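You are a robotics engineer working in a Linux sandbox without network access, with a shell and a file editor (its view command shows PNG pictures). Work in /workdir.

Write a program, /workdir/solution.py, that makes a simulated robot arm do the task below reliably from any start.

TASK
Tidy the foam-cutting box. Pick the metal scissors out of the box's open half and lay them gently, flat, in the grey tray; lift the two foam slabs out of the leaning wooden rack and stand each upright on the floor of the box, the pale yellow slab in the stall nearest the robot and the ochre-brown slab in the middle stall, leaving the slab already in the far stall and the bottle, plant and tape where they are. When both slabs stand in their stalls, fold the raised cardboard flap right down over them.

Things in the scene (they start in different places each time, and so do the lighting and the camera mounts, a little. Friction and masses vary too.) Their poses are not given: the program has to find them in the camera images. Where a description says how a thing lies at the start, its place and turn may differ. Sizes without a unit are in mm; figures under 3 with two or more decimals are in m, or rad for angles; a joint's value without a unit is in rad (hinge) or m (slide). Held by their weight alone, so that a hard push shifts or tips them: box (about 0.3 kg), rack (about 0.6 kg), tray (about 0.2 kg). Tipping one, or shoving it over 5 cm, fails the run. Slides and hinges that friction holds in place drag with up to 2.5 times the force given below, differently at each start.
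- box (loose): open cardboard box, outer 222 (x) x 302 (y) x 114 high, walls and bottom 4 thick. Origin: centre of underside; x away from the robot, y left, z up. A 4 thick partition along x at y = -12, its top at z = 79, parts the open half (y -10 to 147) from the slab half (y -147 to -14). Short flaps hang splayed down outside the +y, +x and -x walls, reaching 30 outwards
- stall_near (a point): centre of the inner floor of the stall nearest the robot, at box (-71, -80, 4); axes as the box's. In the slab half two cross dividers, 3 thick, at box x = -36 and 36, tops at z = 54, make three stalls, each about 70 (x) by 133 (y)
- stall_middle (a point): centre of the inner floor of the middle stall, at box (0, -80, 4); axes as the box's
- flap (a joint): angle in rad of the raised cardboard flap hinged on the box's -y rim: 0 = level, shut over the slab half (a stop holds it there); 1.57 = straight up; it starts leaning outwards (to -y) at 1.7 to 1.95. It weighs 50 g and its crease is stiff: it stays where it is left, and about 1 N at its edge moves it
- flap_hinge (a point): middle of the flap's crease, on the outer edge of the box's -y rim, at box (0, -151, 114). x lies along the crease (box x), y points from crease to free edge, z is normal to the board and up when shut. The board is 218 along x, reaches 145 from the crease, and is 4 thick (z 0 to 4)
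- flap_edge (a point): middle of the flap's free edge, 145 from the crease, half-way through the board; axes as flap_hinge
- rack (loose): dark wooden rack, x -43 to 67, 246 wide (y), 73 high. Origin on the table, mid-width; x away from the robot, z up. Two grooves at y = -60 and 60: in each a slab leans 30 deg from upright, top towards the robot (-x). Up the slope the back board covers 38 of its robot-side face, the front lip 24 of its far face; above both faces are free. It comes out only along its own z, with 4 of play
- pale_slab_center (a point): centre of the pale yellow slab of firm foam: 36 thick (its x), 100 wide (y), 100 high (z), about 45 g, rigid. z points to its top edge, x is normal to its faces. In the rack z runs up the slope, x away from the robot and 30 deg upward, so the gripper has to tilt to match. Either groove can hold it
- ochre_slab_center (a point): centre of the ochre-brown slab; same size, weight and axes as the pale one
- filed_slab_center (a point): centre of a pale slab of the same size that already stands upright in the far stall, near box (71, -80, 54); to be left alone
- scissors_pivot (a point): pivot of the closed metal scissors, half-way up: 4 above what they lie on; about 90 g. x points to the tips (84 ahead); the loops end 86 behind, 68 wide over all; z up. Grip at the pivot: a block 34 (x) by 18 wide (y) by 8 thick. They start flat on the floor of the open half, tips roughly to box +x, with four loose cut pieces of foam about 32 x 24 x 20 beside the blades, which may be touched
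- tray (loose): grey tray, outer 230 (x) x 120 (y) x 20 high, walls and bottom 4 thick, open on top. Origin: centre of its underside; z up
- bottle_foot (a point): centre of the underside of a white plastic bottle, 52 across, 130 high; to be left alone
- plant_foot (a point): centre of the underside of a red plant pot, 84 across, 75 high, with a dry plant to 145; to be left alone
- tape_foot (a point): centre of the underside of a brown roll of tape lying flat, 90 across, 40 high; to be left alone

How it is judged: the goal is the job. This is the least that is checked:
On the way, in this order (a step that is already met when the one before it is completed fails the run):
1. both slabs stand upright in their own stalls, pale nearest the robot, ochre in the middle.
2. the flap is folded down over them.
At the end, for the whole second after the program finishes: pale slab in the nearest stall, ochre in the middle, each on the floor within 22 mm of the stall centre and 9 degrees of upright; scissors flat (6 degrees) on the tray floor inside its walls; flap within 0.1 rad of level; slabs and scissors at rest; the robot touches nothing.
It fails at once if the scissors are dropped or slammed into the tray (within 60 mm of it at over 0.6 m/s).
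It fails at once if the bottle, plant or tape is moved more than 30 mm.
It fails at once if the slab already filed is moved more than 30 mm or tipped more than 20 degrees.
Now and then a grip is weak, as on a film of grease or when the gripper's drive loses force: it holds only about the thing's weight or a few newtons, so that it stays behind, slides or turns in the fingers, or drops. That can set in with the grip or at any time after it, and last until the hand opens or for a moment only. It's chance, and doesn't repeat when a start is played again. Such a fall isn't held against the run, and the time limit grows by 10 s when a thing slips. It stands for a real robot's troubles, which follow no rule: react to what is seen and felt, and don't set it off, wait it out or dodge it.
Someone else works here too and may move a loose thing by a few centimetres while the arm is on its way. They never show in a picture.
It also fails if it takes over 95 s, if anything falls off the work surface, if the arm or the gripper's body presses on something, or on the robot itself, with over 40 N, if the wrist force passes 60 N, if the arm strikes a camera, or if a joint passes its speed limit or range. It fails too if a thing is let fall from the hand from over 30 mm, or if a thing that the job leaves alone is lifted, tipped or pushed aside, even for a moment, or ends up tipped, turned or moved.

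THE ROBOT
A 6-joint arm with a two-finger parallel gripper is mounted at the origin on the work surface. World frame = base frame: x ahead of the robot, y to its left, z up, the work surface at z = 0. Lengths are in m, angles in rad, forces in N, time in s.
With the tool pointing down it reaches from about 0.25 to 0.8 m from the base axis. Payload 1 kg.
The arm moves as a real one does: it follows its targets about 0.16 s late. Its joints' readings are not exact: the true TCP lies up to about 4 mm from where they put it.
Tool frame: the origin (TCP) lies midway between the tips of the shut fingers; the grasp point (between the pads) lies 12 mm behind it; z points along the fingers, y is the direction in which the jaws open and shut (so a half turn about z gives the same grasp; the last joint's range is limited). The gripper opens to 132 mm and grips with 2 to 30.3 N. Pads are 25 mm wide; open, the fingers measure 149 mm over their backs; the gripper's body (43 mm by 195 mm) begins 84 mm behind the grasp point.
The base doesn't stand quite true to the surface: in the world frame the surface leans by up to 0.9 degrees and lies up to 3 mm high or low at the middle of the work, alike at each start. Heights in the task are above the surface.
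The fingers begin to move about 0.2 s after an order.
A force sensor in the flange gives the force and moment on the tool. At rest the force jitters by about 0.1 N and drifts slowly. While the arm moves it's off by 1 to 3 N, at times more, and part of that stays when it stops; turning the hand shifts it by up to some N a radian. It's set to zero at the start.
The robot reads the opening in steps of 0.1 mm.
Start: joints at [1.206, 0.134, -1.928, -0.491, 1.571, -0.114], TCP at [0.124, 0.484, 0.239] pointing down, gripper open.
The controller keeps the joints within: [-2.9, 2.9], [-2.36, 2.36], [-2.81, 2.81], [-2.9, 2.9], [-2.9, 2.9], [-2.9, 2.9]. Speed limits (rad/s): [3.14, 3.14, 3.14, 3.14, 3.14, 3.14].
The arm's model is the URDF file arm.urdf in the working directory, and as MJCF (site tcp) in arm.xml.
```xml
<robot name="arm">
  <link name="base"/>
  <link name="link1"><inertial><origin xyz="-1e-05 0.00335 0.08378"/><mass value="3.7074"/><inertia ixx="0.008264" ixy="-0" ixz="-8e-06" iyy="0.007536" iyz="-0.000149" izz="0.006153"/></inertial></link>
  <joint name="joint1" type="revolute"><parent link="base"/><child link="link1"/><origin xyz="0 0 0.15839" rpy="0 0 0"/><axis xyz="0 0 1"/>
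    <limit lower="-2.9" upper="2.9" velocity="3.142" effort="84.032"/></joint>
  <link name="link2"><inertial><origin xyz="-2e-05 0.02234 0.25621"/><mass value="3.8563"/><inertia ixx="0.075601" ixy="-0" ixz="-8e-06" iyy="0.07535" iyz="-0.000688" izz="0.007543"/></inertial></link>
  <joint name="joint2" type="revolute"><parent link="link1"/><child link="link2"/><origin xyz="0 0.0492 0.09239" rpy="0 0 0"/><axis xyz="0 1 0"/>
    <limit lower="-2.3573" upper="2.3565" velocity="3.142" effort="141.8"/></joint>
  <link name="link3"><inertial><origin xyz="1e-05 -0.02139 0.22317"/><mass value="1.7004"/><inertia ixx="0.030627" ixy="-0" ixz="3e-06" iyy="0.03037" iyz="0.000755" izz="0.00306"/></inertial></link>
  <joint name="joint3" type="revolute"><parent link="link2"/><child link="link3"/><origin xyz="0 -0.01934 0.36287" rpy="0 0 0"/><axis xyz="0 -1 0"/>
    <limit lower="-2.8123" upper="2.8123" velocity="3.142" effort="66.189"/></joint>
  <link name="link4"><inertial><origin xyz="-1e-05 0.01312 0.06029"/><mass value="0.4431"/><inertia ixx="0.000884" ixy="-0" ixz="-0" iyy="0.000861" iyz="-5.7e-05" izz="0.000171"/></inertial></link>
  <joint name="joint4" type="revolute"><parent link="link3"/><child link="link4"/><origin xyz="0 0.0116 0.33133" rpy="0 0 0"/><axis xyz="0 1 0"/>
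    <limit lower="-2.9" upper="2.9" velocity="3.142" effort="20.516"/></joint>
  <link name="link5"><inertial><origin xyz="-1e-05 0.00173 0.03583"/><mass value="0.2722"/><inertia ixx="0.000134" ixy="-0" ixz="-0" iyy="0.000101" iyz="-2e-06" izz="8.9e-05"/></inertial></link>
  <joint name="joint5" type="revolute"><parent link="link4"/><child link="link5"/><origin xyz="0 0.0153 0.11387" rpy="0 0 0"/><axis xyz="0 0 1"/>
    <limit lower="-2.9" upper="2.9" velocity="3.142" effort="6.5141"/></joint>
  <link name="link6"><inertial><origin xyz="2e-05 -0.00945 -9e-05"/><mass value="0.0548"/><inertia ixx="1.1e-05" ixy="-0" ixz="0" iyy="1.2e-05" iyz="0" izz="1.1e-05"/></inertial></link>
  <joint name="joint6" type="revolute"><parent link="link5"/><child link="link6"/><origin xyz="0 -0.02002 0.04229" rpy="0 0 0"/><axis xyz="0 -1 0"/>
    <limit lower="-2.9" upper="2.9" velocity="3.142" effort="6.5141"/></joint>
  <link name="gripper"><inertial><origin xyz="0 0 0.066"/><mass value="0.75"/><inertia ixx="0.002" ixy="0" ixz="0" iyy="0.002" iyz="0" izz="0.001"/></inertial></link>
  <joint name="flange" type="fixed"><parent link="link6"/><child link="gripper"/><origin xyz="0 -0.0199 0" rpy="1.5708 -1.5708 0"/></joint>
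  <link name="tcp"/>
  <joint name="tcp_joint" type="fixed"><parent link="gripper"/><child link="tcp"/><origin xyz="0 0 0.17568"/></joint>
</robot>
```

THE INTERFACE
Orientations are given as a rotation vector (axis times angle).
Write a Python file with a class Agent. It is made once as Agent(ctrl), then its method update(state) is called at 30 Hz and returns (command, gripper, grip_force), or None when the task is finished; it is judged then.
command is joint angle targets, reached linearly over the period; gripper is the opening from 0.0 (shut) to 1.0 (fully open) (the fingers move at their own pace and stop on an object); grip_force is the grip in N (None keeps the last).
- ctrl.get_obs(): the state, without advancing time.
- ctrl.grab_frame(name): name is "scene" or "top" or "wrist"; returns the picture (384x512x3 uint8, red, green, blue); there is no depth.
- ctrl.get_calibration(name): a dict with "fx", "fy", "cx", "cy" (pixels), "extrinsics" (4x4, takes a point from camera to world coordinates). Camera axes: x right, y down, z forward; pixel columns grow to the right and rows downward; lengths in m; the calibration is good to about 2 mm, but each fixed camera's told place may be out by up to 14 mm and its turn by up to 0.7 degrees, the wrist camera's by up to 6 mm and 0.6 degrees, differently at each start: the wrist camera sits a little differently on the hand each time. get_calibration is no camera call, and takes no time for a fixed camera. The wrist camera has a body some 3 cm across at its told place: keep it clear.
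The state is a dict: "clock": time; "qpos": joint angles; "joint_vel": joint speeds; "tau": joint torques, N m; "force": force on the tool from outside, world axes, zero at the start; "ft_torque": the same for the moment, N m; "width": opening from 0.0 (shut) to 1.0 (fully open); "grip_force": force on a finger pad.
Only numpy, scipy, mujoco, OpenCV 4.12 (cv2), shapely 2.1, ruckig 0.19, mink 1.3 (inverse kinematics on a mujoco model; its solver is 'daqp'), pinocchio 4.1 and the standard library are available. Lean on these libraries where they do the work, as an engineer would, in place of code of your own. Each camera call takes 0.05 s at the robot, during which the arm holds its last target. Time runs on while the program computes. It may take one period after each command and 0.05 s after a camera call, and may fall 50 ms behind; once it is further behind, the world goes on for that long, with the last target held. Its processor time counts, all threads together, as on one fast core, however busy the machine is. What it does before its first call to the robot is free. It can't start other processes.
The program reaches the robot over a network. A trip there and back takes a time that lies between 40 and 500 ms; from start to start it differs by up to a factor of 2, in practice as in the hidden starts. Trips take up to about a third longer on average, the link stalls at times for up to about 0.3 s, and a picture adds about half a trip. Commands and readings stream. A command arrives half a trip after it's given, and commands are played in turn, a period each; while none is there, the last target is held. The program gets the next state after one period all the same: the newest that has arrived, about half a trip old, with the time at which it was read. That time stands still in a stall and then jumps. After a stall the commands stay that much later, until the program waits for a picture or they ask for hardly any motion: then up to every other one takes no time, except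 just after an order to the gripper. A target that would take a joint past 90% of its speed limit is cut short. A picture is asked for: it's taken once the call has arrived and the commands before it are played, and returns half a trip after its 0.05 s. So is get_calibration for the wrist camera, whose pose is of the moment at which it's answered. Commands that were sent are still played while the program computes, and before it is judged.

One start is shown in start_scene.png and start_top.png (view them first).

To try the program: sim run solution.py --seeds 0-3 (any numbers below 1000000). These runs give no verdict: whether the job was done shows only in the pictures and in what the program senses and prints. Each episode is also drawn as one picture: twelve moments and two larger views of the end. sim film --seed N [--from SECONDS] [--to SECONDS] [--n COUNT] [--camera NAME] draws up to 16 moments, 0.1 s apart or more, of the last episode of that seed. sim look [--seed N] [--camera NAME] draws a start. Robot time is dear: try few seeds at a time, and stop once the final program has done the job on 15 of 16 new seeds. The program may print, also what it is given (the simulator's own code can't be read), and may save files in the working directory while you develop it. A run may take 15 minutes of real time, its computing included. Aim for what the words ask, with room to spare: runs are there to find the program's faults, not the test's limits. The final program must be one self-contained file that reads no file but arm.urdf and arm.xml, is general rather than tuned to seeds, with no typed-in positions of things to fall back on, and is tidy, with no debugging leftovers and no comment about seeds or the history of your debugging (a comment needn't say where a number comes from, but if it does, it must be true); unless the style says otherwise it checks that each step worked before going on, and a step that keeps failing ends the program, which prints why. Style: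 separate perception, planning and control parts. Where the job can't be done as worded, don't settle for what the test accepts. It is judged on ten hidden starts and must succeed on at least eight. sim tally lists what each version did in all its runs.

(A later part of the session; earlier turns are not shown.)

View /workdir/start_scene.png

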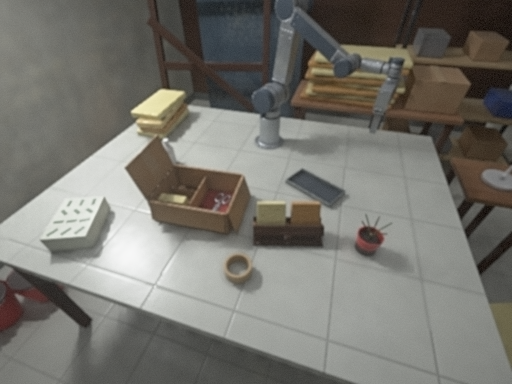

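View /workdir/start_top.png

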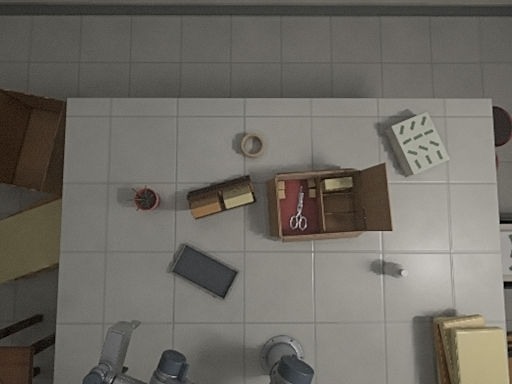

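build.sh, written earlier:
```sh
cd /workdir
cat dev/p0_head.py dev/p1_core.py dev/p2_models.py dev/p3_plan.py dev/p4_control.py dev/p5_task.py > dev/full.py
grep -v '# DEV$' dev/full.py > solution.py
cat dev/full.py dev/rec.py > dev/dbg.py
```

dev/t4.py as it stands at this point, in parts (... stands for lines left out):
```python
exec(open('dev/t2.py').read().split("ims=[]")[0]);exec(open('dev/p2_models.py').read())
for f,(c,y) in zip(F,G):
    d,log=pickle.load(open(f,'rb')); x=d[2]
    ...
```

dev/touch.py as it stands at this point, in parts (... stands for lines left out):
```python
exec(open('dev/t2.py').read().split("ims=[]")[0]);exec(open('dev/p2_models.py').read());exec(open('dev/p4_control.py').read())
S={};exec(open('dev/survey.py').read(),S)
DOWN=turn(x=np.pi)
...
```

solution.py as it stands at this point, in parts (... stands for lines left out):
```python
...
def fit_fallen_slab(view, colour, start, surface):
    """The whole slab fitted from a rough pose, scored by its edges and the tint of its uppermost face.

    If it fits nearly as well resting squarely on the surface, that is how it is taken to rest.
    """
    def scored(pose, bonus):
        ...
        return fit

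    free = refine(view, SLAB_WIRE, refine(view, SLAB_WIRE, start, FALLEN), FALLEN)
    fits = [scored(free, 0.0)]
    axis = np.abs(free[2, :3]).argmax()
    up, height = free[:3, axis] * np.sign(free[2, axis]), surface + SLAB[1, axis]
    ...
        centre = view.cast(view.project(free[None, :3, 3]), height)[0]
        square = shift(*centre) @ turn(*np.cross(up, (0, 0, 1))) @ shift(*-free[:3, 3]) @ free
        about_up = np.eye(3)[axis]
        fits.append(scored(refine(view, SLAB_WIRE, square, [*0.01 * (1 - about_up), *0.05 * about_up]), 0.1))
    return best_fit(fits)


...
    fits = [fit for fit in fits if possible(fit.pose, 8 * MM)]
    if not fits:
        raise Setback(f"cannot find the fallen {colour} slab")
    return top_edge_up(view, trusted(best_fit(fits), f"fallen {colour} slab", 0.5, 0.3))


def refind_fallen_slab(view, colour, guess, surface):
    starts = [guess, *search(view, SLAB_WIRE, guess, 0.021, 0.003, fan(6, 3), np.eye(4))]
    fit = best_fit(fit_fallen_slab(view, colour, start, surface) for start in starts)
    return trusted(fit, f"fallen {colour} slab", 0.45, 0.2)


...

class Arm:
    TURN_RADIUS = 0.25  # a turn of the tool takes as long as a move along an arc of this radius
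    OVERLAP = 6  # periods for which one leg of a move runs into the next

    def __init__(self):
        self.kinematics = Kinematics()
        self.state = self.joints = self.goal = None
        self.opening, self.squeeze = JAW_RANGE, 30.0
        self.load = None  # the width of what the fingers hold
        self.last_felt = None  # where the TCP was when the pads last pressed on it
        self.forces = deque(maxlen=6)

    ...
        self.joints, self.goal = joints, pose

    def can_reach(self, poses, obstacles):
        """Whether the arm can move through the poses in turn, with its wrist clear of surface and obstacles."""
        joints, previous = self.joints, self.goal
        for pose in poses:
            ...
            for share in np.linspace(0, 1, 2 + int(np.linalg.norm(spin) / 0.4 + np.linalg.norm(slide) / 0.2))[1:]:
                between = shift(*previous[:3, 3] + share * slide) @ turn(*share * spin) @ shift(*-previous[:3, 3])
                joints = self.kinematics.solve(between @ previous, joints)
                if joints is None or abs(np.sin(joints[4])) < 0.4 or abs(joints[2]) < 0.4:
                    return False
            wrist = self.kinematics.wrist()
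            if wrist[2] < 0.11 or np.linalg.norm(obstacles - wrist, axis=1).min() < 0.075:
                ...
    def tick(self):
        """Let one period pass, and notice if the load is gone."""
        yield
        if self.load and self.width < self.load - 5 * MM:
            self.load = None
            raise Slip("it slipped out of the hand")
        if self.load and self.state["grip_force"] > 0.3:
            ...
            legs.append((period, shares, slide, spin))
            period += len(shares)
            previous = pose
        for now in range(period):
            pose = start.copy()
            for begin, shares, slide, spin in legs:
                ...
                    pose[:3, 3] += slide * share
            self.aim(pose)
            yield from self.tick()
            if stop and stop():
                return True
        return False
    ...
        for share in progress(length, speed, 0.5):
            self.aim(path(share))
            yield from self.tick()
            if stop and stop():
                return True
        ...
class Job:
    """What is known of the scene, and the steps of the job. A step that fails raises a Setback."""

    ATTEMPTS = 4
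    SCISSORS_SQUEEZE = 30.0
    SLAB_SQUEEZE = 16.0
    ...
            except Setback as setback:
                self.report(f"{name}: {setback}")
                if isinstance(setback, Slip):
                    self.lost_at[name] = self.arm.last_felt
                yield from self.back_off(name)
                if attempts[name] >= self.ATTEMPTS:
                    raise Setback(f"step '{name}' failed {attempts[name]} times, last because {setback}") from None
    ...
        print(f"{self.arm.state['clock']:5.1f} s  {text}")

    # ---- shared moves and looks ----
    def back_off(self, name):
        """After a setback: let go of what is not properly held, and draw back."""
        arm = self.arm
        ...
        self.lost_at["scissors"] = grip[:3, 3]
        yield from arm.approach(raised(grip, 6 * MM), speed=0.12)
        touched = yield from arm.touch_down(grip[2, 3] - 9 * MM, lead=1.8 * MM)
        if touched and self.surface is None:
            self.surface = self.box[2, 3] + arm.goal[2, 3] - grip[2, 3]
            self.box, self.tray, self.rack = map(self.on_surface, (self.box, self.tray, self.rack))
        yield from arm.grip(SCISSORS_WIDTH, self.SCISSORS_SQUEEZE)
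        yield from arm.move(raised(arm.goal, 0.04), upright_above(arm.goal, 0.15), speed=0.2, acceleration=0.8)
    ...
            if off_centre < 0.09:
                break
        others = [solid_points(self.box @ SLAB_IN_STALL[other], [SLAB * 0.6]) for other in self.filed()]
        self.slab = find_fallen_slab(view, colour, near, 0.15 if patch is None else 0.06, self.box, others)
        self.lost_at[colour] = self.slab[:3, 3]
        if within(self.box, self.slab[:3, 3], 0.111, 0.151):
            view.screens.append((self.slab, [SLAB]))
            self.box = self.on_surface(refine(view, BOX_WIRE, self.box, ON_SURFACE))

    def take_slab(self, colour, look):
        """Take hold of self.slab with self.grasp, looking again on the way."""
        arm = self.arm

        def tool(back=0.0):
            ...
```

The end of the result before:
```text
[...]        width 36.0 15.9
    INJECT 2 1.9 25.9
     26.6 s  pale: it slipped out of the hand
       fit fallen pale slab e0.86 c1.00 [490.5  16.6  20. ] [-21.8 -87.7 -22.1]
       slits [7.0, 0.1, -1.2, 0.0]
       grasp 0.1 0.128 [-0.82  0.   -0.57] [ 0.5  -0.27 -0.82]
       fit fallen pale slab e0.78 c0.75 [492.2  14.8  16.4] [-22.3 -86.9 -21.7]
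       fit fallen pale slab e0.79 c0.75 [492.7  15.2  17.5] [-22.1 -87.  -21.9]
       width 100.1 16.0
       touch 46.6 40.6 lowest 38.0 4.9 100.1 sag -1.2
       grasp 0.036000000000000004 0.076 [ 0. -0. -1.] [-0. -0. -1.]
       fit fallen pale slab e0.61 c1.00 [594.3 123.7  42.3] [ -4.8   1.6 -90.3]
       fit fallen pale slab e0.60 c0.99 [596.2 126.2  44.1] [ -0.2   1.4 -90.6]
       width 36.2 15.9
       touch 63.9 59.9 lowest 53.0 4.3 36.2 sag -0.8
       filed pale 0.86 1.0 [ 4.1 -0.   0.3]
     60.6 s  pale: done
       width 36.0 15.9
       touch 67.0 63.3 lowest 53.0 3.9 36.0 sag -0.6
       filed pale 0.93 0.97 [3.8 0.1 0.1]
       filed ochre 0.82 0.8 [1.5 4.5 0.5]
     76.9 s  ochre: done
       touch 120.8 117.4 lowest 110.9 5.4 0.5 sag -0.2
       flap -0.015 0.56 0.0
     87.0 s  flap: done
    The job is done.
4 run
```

```bash
cd /workdir; python - <<'E'
exec(open('dev/sub.py').read())
sub('dev/p2_models.py',[
('''    If it fits nearly as well resting squarely on the surface, that is how it is taken to rest.''',
 '''    It is taken to rest squarely on the surface if that fits nearly as well, or if it seems to lie lower.'''),
('''        fits.append(scored(refine(view, SLAB_WIRE, square, [*0.01 * (1 - about_up), *0.05 * about_up]), 0.1))
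    return best_fit(fits)''','''        resting = scored(refine(view, SLAB_WIRE, square, [*0.01 * (1 - about_up), *0.05 * about_up]), 0.1)
        if resting.score > fit.score or free[2, 3] < height:
            resting.edges, resting.score = max(resting.edges, fit.edges), max(resting.score, fit.score)
            return resting
    return fit'''),
('fits = [scored(free, 0.0)]','fit = scored(free, 0.0)'),
('slab", 0.5, 0.3))','slab", 0.45, 0.3))'),('slab", 0.45, 0.2)','slab", 0.3, 0.2)')])
sub('dev/p4_control.py',[
('''    OVERLAP = 6 ''','''    JOINT_SPEED = 2.1  # a move slows down where a joint would go faster
    OVERLAP = 6 '''),
(('        for now in range(period):','            if stop and stop():'),'''        now, rate = 0.0, 1.0
        while now < period:
            now += rate
            pose = start.copy()
            for begin, shares, slide, spin in legs:
                share = np.interp(now - begin, np.arange(len(shares) + 1), [0, *shares])
                pose[:3, :3] = turn(*spin * share)[:3, :3] @ pose[:3, :3]
                pose[:3, 3] += slide * share
            before = self.joints
            self.aim(pose)
            rate = min(1.0, rate * self.JOINT_SPEED * DT / (np.abs(self.joints - before).max() + 1e-9))
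            yield from self.tick()
'''),
('''                if joints is None or abs(np.sin(joints[4])) < 0.4 or abs(joints[2]) < 0.4:
''','''                if joints is None or np.abs(joints).max() > 2.65 or min(abs(np.sin(joints[4])), abs(joints[2])) < 0.4:
'''),
('''can move through the poses in turn, with its wrist clear of surface and obstacles."""''','''can move through the poses in turn, away from its limits and with its wrist clear."""'''),
('self.width < self.load - 5 * MM:','self.width < max(self.load - 5 * MM, 1.5 * MM):'),
('''            self.load = None
            raise Slip("it slipped out of the hand")''','''            self.load = None
            raise Slip("it slipped in or out of the hand")'''),
])
sub('dev/p5_task.py',[
('ATTEMPTS = 4','ATTEMPTS = 5'),
('''                    self.lost_at[name] = self.arm.last_felt
''','''                    yield from self.note_slip(name)
'''),
('''    def back_off(''','''    def note_slip(self, name):
        """Remember where to look for the thing, unless the fingers have caught it by a thinner part."""
        arm = self.arm
        self.lost_at[name] = arm.last_felt
        yield from arm.set_jaws(0.0)
        if arm.width > 2.5 * MM and arm.state["grip_force"] > 1.0:
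            arm.load = arm.width

    def back_off('''),
('''        if touched and self.surface is None:
            self.surface = self.box[2, 3] + arm.goal[2, 3] - grip[2, 3]
''','''        felt = self.box[2, 3] + arm.goal[2, 3] - grip[2, 3]
        if touched and self.scissors_in_box() and (self.surface is None or felt < self.surface):
            self.surface = felt
'''),
('''        self.slab = find_fallen_slab(view, colour, near, 0.15 if patch is None else 0.06, self.box, others)
''','''        try:
            self.slab = find_fallen_slab(view, colour, near, 0.15 if patch is None else 0.06, self.box, others)
        except Setback:
            self.lost_at[colour] = self.box[:3, 3] if patch is not None else (self.box + self.rack)[:3, 3] / 2
            if patch is None:
                raise
            view = yield from self.look_for(colour)
            self.slab = find_fallen_slab(view, colour, self.box[:3, 3], 0.15, self.box, others)
'''),
])
E
bash dev/build.sh; cat -n solution.py | sed -n '330,1400p'; awk 'length>120' solution.py | wc -l
```

```text
   330	
   331	def search(view, wire, pose, reach, step, angles, plane, keep=3):
   332	    """The best few placings of the wire, slid in the x-y plane of the frame plane and turned about its z."""
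   333	    maps = view.edge_maps()
   334	    steps = np.arange(-reach, reach + step / 2, step)
   335	    slides = np.array(list(product(steps, repeat=2))) @ plane[:3, :2].T
   336	    found = []
   337	    for angle in angles:
   338	        turned = shift(*pose[:3, 3]) @ turn(*plane[:3, 2] * angle) @ shift(*-pose[:3, 3]) @ pose
   339	        points, _, normals = view.trace(wire, turned)
   340	        if len(points) < 8:
   341	            continue
   342	        thin = max(1, len(points) // 80)
   343	        points, normals = apply(turned, points[::thin]), normals[::thin]
   344	        bins = np.round(np.arctan2(normals[:, 1], normals[:, 0]) / np.pi * view.DIRECTIONS).astype(int)
   345	        columns, rows = (np.clip(w / 2 + 0.5, 0, size // 2 - 1).astype(np.int32)
   346	                         for w, size in zip(view.project_slid(points, slides), view.size.tolist()))
   347	        score = maps[bins % view.DIRECTIONS, rows, columns].mean(1) + contrast(view, wire, turned, slides)
   348	        found += [(score[k], shift(*slides[k]) @ turned) for k in np.argsort(-score)[:keep]]
   349	    best = []
   350	    for _, candidate in sorted(found, key=lambda item: -item[0]):
   351	        if len(best) < keep and all(distance(candidate, other) > 0.9 * step for other in best):
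   352	            best.append(candidate)
   353	    return best
   354	
   355	
   356	def refine(view, wire, pose, freedom):
   357	    """Pull the wire onto the picture's edges; returns the pose.
   358	
   359	    freedom is the expected error of the pose along and about its own axes (6 figures, 0 = known).
   360	    """
   361	    freedom = np.array(freedom, float)
   362	    total = np.zeros(6)
   363	    for reach in (5, 3, 2, 2):
   364	        points, pixels, normals = view.trace(wire, pose)
   365	        if len(points) < 8:
   366	            break
   367	        offsets, strength = view.nearest_edges(pixels, normals, reach)
   368	        motions = [np.tile(axis, (len(points), 1)) for axis in np.eye(3)]
   369	        motions += [np.cross(axis, points) for axis in np.eye(3)]
   370	        moved = view.project(apply(pose, points + 1e-5 * np.array(motions)))
   371	        jacobian = ((moved - pixels) * normals).sum(2).T / 1e-5 * freedom
   372	        change = np.zeros(6)
   373	        for scale in (reach, reach / 2, reach / 3):
   374	            weight = 0.25 * strength / (1 + ((offsets - jacobian @ change) / scale) ** 2) ** 2
   375	            weighted = jacobian.T * weight
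   376	            change = np.linalg.solve(weighted @ jacobian + np.eye(6), weighted @ offsets - total)
   377	        total += change
   378	        pose = pose @ shift(*(change * freedom)[:3]) @ turn(*(change * freedom)[3:])
   379	    return pose
   380	
   381	
   382	def match(view, wire, pose):
   383	    """The share of the wire's visible samples that lie on an edge of the picture."""
   384	    _, pixels, normals = view.trace(wire, pose)
   385	    if len(pixels) < 8:
   386	        return 0.0
   387	    offsets, strength = view.nearest_edges(pixels, normals, 2)
   388	    return float((strength * np.exp(-(offsets / 1.5) ** 2)).mean())
   389	
   390	
   391	class Fit:
   392	    """A pose of a wire, with how well its edges and its tint agree with the picture."""
   393	
   394	    def __init__(self, view, wire, pose):
   395	        self.pose, self.edges, self.contrast = pose, match(view, wire, pose), contrast(view, wire, pose)[0]
   396	        self.score = self.edges + self.contrast
   397	
   398	
   399	def best_fit(fits):
   400	    return max(fits, key=lambda fit: fit.score)
   401	
   402	
   403	def locate(view, wire, pose, freedom, reach, step, angles, plane=np.eye(4)):
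   404	    """Search around the pose, coarsely and then finely, refine the best placings, and return the best Fit."""
   405	    def refined(starts):
   406	        return [Fit(view, wire, refine(view, wire, start, freedom)) for start in starts]
   407	
   408	    coarse = best_fit(refined([pose, *search(view, wire, pose, reach, step, angles, plane)]))
   409	    fine = search(view, wire, coarse.pose, 1.5 * step, step / 2.5, fan(2.4, 0.6), plane)
   410	    return best_fit([coarse, *refined(fine)])
   411	
   412	
   413	def fan(limit, step):
   414	    """Angles from -limit to limit, both given in degrees."""
   415	    return np.arange(-limit, limit + step / 2, step) * DEG
   416	
   417	
   418	# ======================================================================================
   419	# Perception: the things of this job
   420	# ======================================================================================
   421	def box_wire():
   422	    edges = rectangle((-107, 107), (-147, 147), 114) + rectangle((-107, 107), (-10, 147), 4)
   423	    edges += outline([(-111, -151, 114), (-111, 151, 114), (111, 151, 114), (111, -151, 114)], closed=False)
   424	    edges += outline([(-115.2, -145, 113), (-115.2, 155.3, 113), (115.2, 155.3, 113), (115.2, -145, 113)],
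   425	                     closed=False)  # the shoulders of the hanging flaps
   426	    for y in (-14, -10):
   427	        edges += line((-107, y, 79), (107, y, 79))
   428	    for x in (-37.5, -34.5, 34.5, 37.5):
   429	        edges += line((x, -147, 54), (x, -14, 54))
   430	    for x in (-107, 107):
   431	        edges += line((x, 147, 4), (x, 147, 114)) + line((x, -10, 4), (x, -10, 79))
   432	    along_x, along_y = range(-95, 20, 16), range(36, 110, 12)
   433	    return Wire(edges, [*BOX_WALLS, FILED_SLAB], tint="red",
   434	                on=np.vstack([grid(along_x, (-6, 143), [4]), grid((-104, -99, 99, 104), along_y, [4])]),
   435	                beside=np.vstack([grid(along_x, (-10, 147), [25]), grid((-107, 107), along_y, (18, 40))]))
   436	
   437	
   438	def tray_wire():
   439	    """The rim and the floor's border; the surface around the tray is lighter than its floor."""
   440	    edges = rectangle((-115, 115), (-60, 60), 20) + rectangle((-111, 111), (-56, 56), 20)
   441	    edges += rectangle((-111, 111), (-56, 56), 4)
   442	    along, across = range(-100, 101, 25), (-45, -30, 30, 45)
   443	    return Wire(edges, TRAY_WALLS, tint="light",
   444	                on=np.vstack([grid(along, (-72, -63, 63, 72), [20]), grid((-127, -118, 118, 127), across, [20])]),
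   445	                beside=np.vstack([grid(along, (-53, -44, 44, 53), [4]), grid((-108, -99, 99, 108), across, [4])]))
   446	
   447	
   448	def scissors_wire():
   449	    """Blades, loops and pivot screw. The metal is brighter than the shade right beside it, the screw darker."""
   450	    def oval(x, y, half_x, half_y, count=8):
   451	        angles = np.arange(count) * 2 * np.pi / count
   452	        return np.c_[x + half_x * np.cos(angles), y + half_y * np.sin(angles), np.full(count, 2)]
   453	
   454	    edges = outline([(60, 8.5, 2), (-17, 9, 3), (-17, -9, 3), (60, -8.5, 2)]) + outline(oval(0, 0, 4, 4, 4))
   455	    edges += outline([(60, 4.5, 1), (84, 4.5, 1), (84, -1.5, 1), (60, -1.5, 1)], closed=False)
   456	    along = range(-12, 60, 14)
   457	    on = [grid(along, (-6, 6), [3]), grid((68, 78), [1.5], [1]), grid([-28], (-5.5, 5.5), [0])]
   458	    beside = [grid(along, (-12, 12), [0]), grid((68, 78), (-5, 8), [0]), grid((-1, 0, 1), (-1, 1), [4])]
   459	    for y in (-17, 17):
   460	        edges += outline(oval(-58.5, y, 20, 10.3)) + outline(oval(-58.5, y, 27, 16.7))
   461	        on.append(oval(-58.5, y, 23.5, 13.5) * MM)
   462	        around = oval(-58.5, y, 30.5, 20)
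   463	        beside += [oval(-58.5, y, 16.5, 7) * MM, around[around[:, 1] * y > 100] * MM]
   464	    return Wire(edges, spacing=5 * MM, tint="glint", on=np.vstack(on), beside=np.vstack(beside))
   465	
   466	
   467	def slab_top_wire(colour):
   468	    """The top face of a slab."""
   469	    along = range(-45, 46, 15)
   470	    return Wire(rectangle((-18, 18), (-50, 50), 50), spacing=4 * MM, tint=colour,
   471	                on=np.vstack([grid((-14, 14), along, [50]), grid((-10, 0, 10), (-46, 46), [50])]),
   472	                beside=np.vstack([grid((-23, 23), along, [50]), grid((-10, 0, 10), (-56, 56), [50])]))
   473	
   474	
   475	def slab_face_wire(colour):
   476	    """The +x face of a slab."""
   477	    along = range(-40, 41, 20)
   478	    return Wire(outline([(18, -50, -50), (18, 50, -50), (18, 50, 50), (18, -50, 50)]), tint=colour,
   479	                on=np.vstack([grid([18], (-43, 0, 43), along), grid([18], along, (-43, 43))]),
   480	                beside=np.vstack([grid([18], (-60, 60), along), grid([18], along, (-60, 60))]))
   481	
   482	
   483	def rack_wire():
   484	    """The tops of the two racked slabs, on the rack's brown outline."""
   485	    edges = [tuple(apply(groove, edge)) for groove in GROOVES for edge in rectangle((-18, 18), (-50, 50), 50)]
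   486	    along = range(-105, 106, 15)
   487	    return Wire(edges, tint="warm", on=grid((-20, 5, 30), along, [85]),
   488	                beside=np.vstack([grid((-70, 80), along, [30]), grid(range(-30, 51, 10), (-140, 140), [50])]))
   489	
   490	
   491	BOX_WIRE = box_wire()
   492	RACK_WIRE = rack_wire()
   493	SCISSORS_WIRE = scissors_wire()
   494	SLAB_WIRE = Wire(rectangle((-18, 18), (-50, 50), 50) + rectangle((-18, 18), (-50, 50), -50)
   495	                 + [(corner, corner * (1, 1, -1)) for corner in grid((-18, 18), (-50, 50), [50])], [SLAB], 5 * MM)
   496	SLAB_TOP_WIRES = {colour: slab_top_wire(colour) for colour in SLAB_IN_STALL}
   497	SLAB_FACE_WIRES = {colour: slab_face_wire(colour) for colour in SLAB_IN_STALL}
   498	TRAY_WIRE = tray_wire()
   499	FLAP_WIRE = Wire(outline([(-109, 30, 4), (-109, 145, 4), (109, 145, 4), (109, 30, 4)], closed=False), spacing=5 * MM)
   500	SLITS = [((-29, 29), (30, 29)), ((-30, 6), (7, 1)), ((-17, -18), (42, -10)), ((-18, -34), (19, -34))]  # ends, (y, z)
   501	ON_SURFACE = (0.01, 0.01, 0.002, 0.008, 0.008, 0.05)  # freedom of a thing that rests on the work surface
   502	ON_LEVEL = (0.01, 0.01, 0, 0, 0, 0.05)  # freedom of a thing whose height is known
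   503	FALLEN = (0.01, 0.01, 0.008, 0.12, 0.12, 0.12)  # freedom of a thing that may have come to rest on anything
   504	
   505	
   506	def calibrate_mount(view, width):
   507	    """The wrist camera's true pose on the hand, from the dark finger pads. The view is in the tool frame."""
   508	    on, beside = [], []
   509	    for side in (-1, 1):
   510	        y = side * width / 2 / MM
   511	        for z in np.arange(-49.5, -6, 3):
   512	            on += [(-10, y, z), (10, y + 2 * side, z)]
   513	            beside += [(-12, y, z), (12, y + 3 * side, z)]
   514	        for x in np.arange(-9, 10, 1.5):  # the pads are seen to end 3.5 mm short of the TCP
   515	            on.append((x, y + 0.7 * side, -3.5))
   516	            beside.append((x, y - 0.7 * side, -3.5))
   517	    brightness = np.sqrt(view.smooth.mean(2))
   518	    offset = np.zeros(3)
   519	    for reach, step in ((7.5 * MM, 1.5 * MM), (1.5 * MM, 0.3 * MM)):
   520	        offsets = offset + np.array(list(product(np.arange(-reach, reach + step / 2, step), repeat=3)))
   521	        dark, light = (view.sample(brightness, view.project(offsets[:, None] + np.array(points) * MM))
   522	                       for points in (on, beside))
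   523	        offset = offsets[(light - dark).mean(1).argmax()]
   524	    return shift(*-offset) @ view.pose
   525	
   526	
   527	def patches(view, mask, height):
   528	    """The mask's connected patches within the arm's reach, largest first, as points at that height."""
   529	    count, labels, stats, _ = cv2.connectedComponentsWithStats(mask.astype(np.uint8))
   530	    found = []
   531	    for label in 1 + np.argsort(-stats[1:, cv2.CC_STAT_AREA])[:min(count, 30)]:
   532	        points = view.cast(np.argwhere(labels == label)[:, ::-1], height)
   533	        centre = points.mean(0)
   534	        if len(points) > 40 and centre[0] > 0.15 and np.hypot(*centre[:2]) < 0.85:
   535	            found.append(points)
   536	    return found
   537	
   538	
   539	def silhouette(view, points):
   540	    """The mask of the convex hull of the points."""
   541	    mask = np.zeros(view.rgb.shape[:2], np.uint8)
   542	    hull = cv2.convexHull(np.clip(view.project(points), -2000, 2000).astype(np.int32))
   543	    return cv2.fillConvexPoly(mask, hull, 1) > 0
   544	
   545	
   546	def first(found, name):
   547	    if not found:
   548	        raise Setback(f"the {name} is not in the top camera's picture")
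   549	    return found[0]
   550	
   551	
   552	def survey_box(view):
   553	    """The box's rough pose from above: its red floor lies on its +y side."""
   554	    floor = first(patches(view, view.tint("red") > 0.5, FLOOR), "box's red floor").mean(0)
   555	    card = min(patches(view, view.tint("warm") > 0.5, 0.08), key=lambda p: np.linalg.norm(p - floor, axis=1).min())
   556	    to_floor = floor - card[np.linalg.norm(card - floor, axis=1) < 0.4].mean(0)
   557	    guess = shift(*floor[:2]) @ turn(z=np.arctan2(-to_floor[0], to_floor[1])) @ shift(y=-68 * MM)
   558	    return locate(view, BOX_WIRE, guess, ON_LEVEL, 0.032, 0.004, fan(28, 2)).pose
   559	
   560	
   561	def survey_tray(view):
   562	    """The tray's rough pose from above: the slate-grey patch of its size."""
   563	    boxes = [cv2.minAreaRect(p[:, :2].astype(np.float32)) for p in patches(view, view.tint("slate") > 0.4, 0.01)]
   564	    boxes.sort(key=lambda b: abs(max(b[1]) - 0.225) + abs(min(b[1]) - 0.115))
   565	    centre, (a, b), angle = first(boxes, "tray")
   566	    guess = shift(*centre) @ turn(z=angle * DEG + (np.pi / 2 if a < b else 0))
   567	    return locate(view, TRAY_WIRE, guess, ON_LEVEL, 0.024, 0.004, fan(12, 3)).pose
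   568	
   569	
   570	def survey_rack(view, box):
   571	    """The rack's rough pose from above, where a pale patch lies outside the box, and each slab's groove."""
   572	    outside = ~silhouette(view, apply(box, grid((-125, 125), (-165, 165), (0, 114))))
   573	    pale = first(patches(view, (view.tint("pale") > 0.5) & outside, RACKED_HEIGHT + 0.02), "pale slab").mean(0)
   574	    fits = []
   575	    for groove, other in (GROOVES, GROOVES[::-1]):
   576	        for angle in np.arctan2(pale[1], pale[0]) + fan(60, 30):
   577	            guess = shift(*pale[:2]) @ turn(z=angle) @ shift(y=-groove[1, 3])
   578	            rack = search(view, RACK_WIRE, guess, 0.035, 0.005, fan(12, 6), np.eye(4), keep=1)[0]
   579	            fits.append((Fit(view, RACK_WIRE, refine(view, RACK_WIRE, rack, ON_LEVEL)), groove, other))
   580	    fit, groove, other = max(fits, key=lambda item: item[0].score)
   581	    return fit.pose, {"pale": groove, "ochre": other}
   582	
   583	
   584	def survey_bystanders(view, box, rack):
   585	    """Points on top of the other coloured things on the surface: the red plant pot and the tape."""
< truncated lines 257-799 >
...omkeys(steps, 0)
  1129	        while name := next((name for name in steps if name not in self.done), None):
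  1130	            attempts[name] += 1
  1131	            try:
  1132	                yield from steps[name]()
  1133	                self.done.add(name)
  1134	                self.report(f"{name}: done")
  1135	            except Setback as setback:
  1136	                self.report(f"{name}: {setback}")
  1137	                if isinstance(setback, Slip):
  1138	                    yield from self.note_slip(name)
  1139	                yield from self.back_off(name)
  1140	                if attempts[name] >= self.ATTEMPTS:
  1141	                    raise Setback(f"step '{name}' failed {attempts[name]} times, last because {setback}") from None
  1142	
  1143	    def report(self, text):
  1144	        print(f"{self.arm.state['clock']:5.1f} s  {text}")
  1145	
  1146	    # ---- shared moves and looks ----
  1147	    def note_slip(self, name):
  1148	        """Remember where to look for the thing, unless the fingers have caught it by a thinner part."""
  1149	        arm = self.arm
  1150	        self.lost_at[name] = arm.last_felt
  1151	        yield from arm.set_jaws(0.0)
  1152	        if arm.width > 2.5 * MM and arm.state["grip_force"] > 1.0:
  1153	            arm.load = arm.width
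  1154	
  1155	    def back_off(self, name):
  1156	        """After a setback: let go of what is not properly held, and draw back."""
  1157	        arm = self.arm
  1158	        if not arm.load and arm.opening == 0 and arm.width > 5 * MM:
  1159	            yield from arm.set_jaws(min(arm.width + 10 * MM, JAW_RANGE))
  1160	        try:
  1161	            if arm.goal[2, 3] < 0.15:
  1162	                yield from arm.move(backed(arm.goal, 0.06), speed=0.2)
  1163	        except Setback as setback:
  1164	            self.report(f"{name}: {setback}")
  1165	
  1166	    def route(self, start, end):
  1167	        height = max(TRAVEL_HEIGHT, start[2, 3], end[2, 3])
  1168	        return at_height(start, height), at_height(end, height), end
  1169	
  1170	    def travel(self, pose):
  1171	        yield from self.arm.move(*self.route(self.arm.goal, pose))
  1172	
  1173	    def home_in(self, hover, look):
  1174	        """Go to hover() and look, until a look no longer changes where hover() is."""
  1175	        for _ in range(4):
  1176	            yield from self.arm.move(hover(), speed=0.3)
  1177	            look((yield from self.cameras.wrist()))
  1178	            if distance(hover(), self.arm.goal) < 8 * MM:
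  1179	                return
  1180	        raise Setback("the looks do not agree with each other")
  1181	
  1182	    def look_for(self, name):
  1183	        """The wrist camera's view of the place where a thing was lost."""
  1184	        self.arm.opening = JAW_RANGE
  1185	        yield from self.travel(lookout(self.lost_at[name]))
  1186	        return (yield from self.cameras.wrist())
  1187	
  1188	    def on_surface(self, pose):
  1189	        return pose if self.surface is None else at_height(pose, self.surface)
  1190	
  1191	    def see_box(self, view):
  1192	        self.box = self.on_surface(find_box(view, self.box))
  1193	
  1194	    def see_tray(self, view):
  1195	        self.tray = find_tray(view, self.on_surface(self.tray))
  1196	
  1197	    def filed(self):
  1198	        return [colour for colour in SLAB_IN_STALL if colour in self.done]
  1199	
  1200	    def obstacles(self):
  1201	        standing = [self.box @ SLAB_IN_STALL[colour] for colour in self.filed()]
  1202	        racked = [self.rack @ groove for groove in self.grooves.values()]
  1203	        flaps = [top_points(self.box @ HINGE @ turn(x=angle), [FLAP]) for angle in (1.7, 1.95)]
  1204	        return np.vstack([top_points(self.box, [*BOX_WALLS, *DIVIDERS, *HANGING_FLAPS, FILED_SLAB]), *flaps,
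  1205	                          top_points(self.tray, TRAY_WALLS), top_points(self.rack, [RACK]), self.bystanders,
  1206	                          *(top_points(slab, [SLAB]) for slab in standing + racked)])
  1207	
  1208	    # ---- scissors ----
  1209	    def stow_scissors(self):
  1210	        if not self.arm.load:
  1211	            yield from self.seek_scissors()
  1212	            if self.scissors_in_tray():
  1213	                return
  1214	            yield from self.pick_scissors()
  1215	        yield from self.lay_scissors()
  1216	        if not self.scissors_in_tray():
  1217	            raise Setback("they do not lie inside the tray")
  1218	
  1219	    def scissors_in_box(self):
  1220	        return within(self.box, self.scissors[:3, 3], 0.111, 0.151)
  1221	
  1222	    def scissors_in_tray(self):
  1223	        return all(within(self.tray, end, 0.111, 0.056) for end in apply(self.scissors, SCISSORS_ENDS))
  1224	
  1225	    def seek_scissors(self):
  1226	        """Find the scissors on the box's floor or, if they have fallen, around where they were lost."""
  1227	        lying = FLOOR + SCISSORS_HALF_HEIGHT
  1228	        near = self.lost_at.get("scissors")
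  1229	        if near is None or within(self.box, near, 0.111, 0.151):
  1230	            self.arm.opening = 70 * MM
  1231	            yield from self.travel(self.box @ shift(0, 0.05, 0.2) @ POINT_DOWN)
  1232	            view = yield from self.cameras.wrist()
  1233	            self.see_box(view)
  1234	            try:
  1235	                self.scissors = find_scissors(view, self.box @ shift(0, 0.068, lying), 0.048, contrast=0.55)
  1236	                return
  1237	            except Setback:
  1238	                near = self.lost_at["scissors"] = apply(self.box, (0, 0.1, 0))
  1239	        view = yield from self.look_for("scissors")
  1240	        self.scissors = find_scissors(view, shift(*near[:2], self.box[2, 3] + lying), 0.135, fan(178, 4))
  1241	        if within(self.tray, self.scissors[:3, 3], 0.16, 0.11):
  1242	            self.see_tray(view)
  1243	        if not (self.scissors_in_box() or within(self.tray, self.scissors[:3, 3], 0.111, 0.056)):
  1244	            self.scissors = raised(self.scissors, -FLOOR)
  1245	
  1246	    def pick_scissors(self):
  1247	        arm = self.arm
  1248	        grip = plan_scissors_grip(self.scissors, self.obstacles())
  1249	
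  1250	        def look(view):
  1251	            nonlocal grip
  1252	            if self.scissors_in_box():
  1253	                in_box = inverse(self.box) @ self.scissors
  1254	                self.see_box(view)
  1255	                self.scissors = self.box @ in_box
  1256	            self.scissors = find_scissors(view, self.scissors, angles=fan(15, 3))
  1257	            grip = plan_scissors_grip(self.scissors, self.obstacles())
  1258	
  1259	        arm.opening = 50 * MM
  1260	        if np.linalg.norm(arm.goal[:2, 3] - grip[:2, 3]) > 0.05:
  1261	            yield from arm.move(at_height(grip, 0.2))
  1262	        yield from self.home_in(lambda: raised(grip, 0.075), look)
  1263	        arm.opening = SCISSORS_OPENING
  1264	        self.lost_at["scissors"] = grip[:3, 3]
  1265	        yield from arm.approach(raised(grip, 6 * MM), speed=0.12)
  1266	        touched = yield from arm.touch_down(grip[2, 3] - 9 * MM, lead=1.8 * MM)
  1267	        felt = self.box[2, 3] + arm.goal[2, 3] - grip[2, 3]
  1268	        if touched and self.scissors_in_box() and (self.surface is None or felt < self.surface):
  1269	            self.surface = felt
  1270	            self.box, self.tray, self.rack = map(self.on_surface, (self.box, self.tray, self.rack))
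  1271	        yield from arm.grip(SCISSORS_WIDTH, self.SCISSORS_SQUEEZE)
  1272	        yield from arm.move(raised(arm.goal, 0.04), upright_above(arm.goal, 0.15), speed=0.2, acceleration=0.8)
  1273	
  1274	    def lay_scissors(self):
  1275	        arm = self.arm
  1276	
  1277	        def rest(height):
  1278	            """The tool pose that holds the scissors that high above the middle of the tray's floor."""
  1279	            return facing_out(self.tray @ shift(z=FLOOR + SCISSORS_HALF_HEIGHT + height) @ POINT_DOWN)
  1280	
  1281	        yield from self.travel(rest(0.17))
  1282	        self.see_tray((yield from self.cameras.wrist()))
  1283	        yield from self.home_in(lambda: rest(0.09), self.see_tray)
  1284	        try:
  1285	            yield from arm.approach(rest(10 * MM), speed=0.12)
  1286	        except Setback:
  1287	            if not arm.load:
  1288	                raise
  1289	            arm.squeeze = 8.0  # they may have turned in the fingers: held loosely, the floor turns them level
  1290	            if (yield from arm.touch_down(rest(10 * MM)[2, 3], limit=5.0, lead=9 * MM)):
  1291	                raise
  1292	        if not (yield from arm.touch_down(rest(-9 * MM)[2, 3])):
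  1293	            raise Setback("the tray's floor was not felt")
  1294	        yield from arm.set_jaws(40 * MM)
  1295	        self.lost_at["scissors"] = self.tray[:3, 3]
  1296	        yield from arm.move(rest(0.13), speed=0.3)
  1297	        view = yield from self.cameras.wrist()
  1298	        self.see_tray(view)
  1299	        self.scissors = find_scissors(view, facing_out(self.tray @ shift(z=FLOOR + SCISSORS_HALF_HEIGHT)))
  1300	
  1301	    # ---- slabs ----
  1302	    def file_slab(self, colour):
  1303	        if self.arm.load and self.grasp.width == SLAB_WIDTH:
  1304	            yield from self.put_slab_down(colour)
  1305	        if not self.arm.load and colour in self.grooves:
  1306	            yield from self.pick_racked_slab(colour)
  1307	        if not self.arm.load:
  1308	            yield from self.seek_slab(colour)
  1309	            if stands_in_stall(self.slab, colour, self.box):
  1310	                return
  1311	            yield from self.pick_fallen_slab(colour)
  1312	        yield from self.stand_slab(colour)
  1313	
  1314	    def seek_slab(self, colour):
  1315	        """Find a fallen slab: at a patch of its colour outside the box if there is one, else in the box."""
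  1316	        for _ in range(2):
  1317	            view = yield from self.look_for(colour)
  1318	            patch = slab_outside_box(view, colour, self.box, self.bystanders)
  1319	            near = self.box[:3, 3] if patch is None else patch
  1320	            off_centre = np.linalg.norm((near - self.lost_at[colour])[:2])
  1321	            self.lost_at[colour] = near
  1322	            if off_centre < 0.09:
  1323	                break
  1324	        others = [solid_points(self.box @ SLAB_IN_STALL[other], [SLAB * 0.6]) for other in self.filed()]
  1325	        try:
  1326	            self.slab = find_fallen_slab(view, colour, near, 0.15 if patch is None else 0.06, self.box, others)
  1327	        except Setback:
  1328	            self.lost_at[colour] = self.box[:3, 3] if patch is not None else (self.box + self.rack)[:3, 3] / 2
  1329	            if patch is None:
  1330	                raise
  1331	            view = yield from self.look_for(colour)
  1332	            self.slab = find_fallen_slab(view, colour, self.box[:3, 3], 0.15, self.box, others)
  1333	        self.lost_at[colour] = self.slab[:3, 3]
  1334	        if within(self.box, self.slab[:3, 3], 0.111, 0.151):
  1335	            view.screens.append((self.slab, [SLAB]))
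  1336	            self.box = self.on_surface(refine(view, BOX_WIRE, self.box, ON_SURFACE))
  1337	
  1338	    def take_slab(self, colour, look):
  1339	        """Take hold of self.slab with self.grasp, looking again on the way."""
  1340	        arm = self.arm
  1341	
  1342	        def tool(back=0.0):
  1343	            return backed(self.slab @ self.grasp.tool, back)
  1344	
  1345	        arm.opening = self.grasp.opening
  1346	        yield from self.travel(tool(0.13))
  1347	        look((yield from self.cameras.wrist()))
  1348	        yield from self.home_in(lambda: tool(0.068), look)
  1349	        yield from arm.move(tool(0.062))
  1350	        self.lost_at[colour] = self.slab[:3, 3]
  1351	        yield from arm.approach(tool(), speed=0.12)
  1352	        yield from arm.settle()
  1353	        yield from arm.grip(self.grasp.width, self.SLAB_SQUEEZE)
  1354	
  1355	    def pick_racked_slab(self, colour):
  1356	        def look(view):
  1357	            groove = self.grooves.pop(colour)  # a slab that is not seen in its groove counts as fallen
  1358	            self.lost_at[colour] = self.slab[:3, 3]
  1359	            self.slab = find_racked_slab(view, colour, self.slab) @ shift(x=1 * MM)
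  1360	            self.grooves[colour], self.rack = groove, self.on_surface(self.slab @ inverse(groove))
  1361	
  1362	        self.slab, self.grasp = self.rack @ self.grooves[colour], pinch()
  1363	        yield from self.take_slab(colour, look)
  1364	        yield from self.arm.move(backed(self.arm.goal, 0.062), speed=0.15, acceleration=0.8)
  1365	        del self.grooves[colour]
  1366	
  1367	    def pick_fallen_slab(self, colour):
  1368	        """Pinch a fallen slab. One that lies flat is first stood up in the open."""
  1369	        def look(view):
  1370	            self.slab = refind_fallen_slab(view, colour, self.slab, self.box[2, 3])
  1371	
  1372	        for _ in range(3):
  1373	            self.choose_grasp(colour)
  1374	            yield from self.take_slab(colour, look)
  1375	            if self.grasp.width == SLAB_THICKNESS:
  1376	                yield from self.arm.move(backed(self.arm.goal, 0.05), speed=0.15, acceleration=0.8)
  1377	                return
  1378	            yield from self.put_slab_down(colour)
  1379	        raise Setback("it will not stand up")
  1380	
  1381	    def choose_grasp(self, colour):
  1382	        """The best grasp of the fallen slab from which the arm can also get on to the next place."""
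  1383	        obstacles = self.obstacles()
  1384	        for slab, grasp in grasps_of_fallen_slab(self.slab, obstacles):
  1385	            tool = slab @ grasp.tool
  1386	            way = [*self.route(self.arm.goal, backed(tool, 0.13)), tool]
  1387	            if grasp.width == SLAB_THICKNESS:
  1388	                way += self.route(tool, raised(self.box @ SLAB_IN_STALL[colour] @ grasp.tool, 0.15))
  1389	            if self.arm.can_reach(way, obstacles):
  1390	                self.slab, self.grasp = slab, grasp
  1391	                return
  1392	        raise Setback("there is no room for the hand at the fallen slab")
  1393	
  1394	    def put_slab_down(self, colour):
  1395	        """Put a spanned slab down in the open, on its edge if the grasp allows it."""
  1396	        arm, grasp, obstacles = self.arm, self.grasp, self.obstacles()
  1397	        yield from arm.move(at_height(arm.goal, max(arm.goal[2, 3], 0.2)), speed=0.3)
  1398	        for slab in places_to_stand(grasp, arm.goal[:3, 3], self.box, self.rack, obstacles):
  1399	            tool = slab @ grasp.tool
  1400	            if arm.can_reach([at_height(tool, 0.2), tool, backed(tool, 0.09)], obstacles):
0
```

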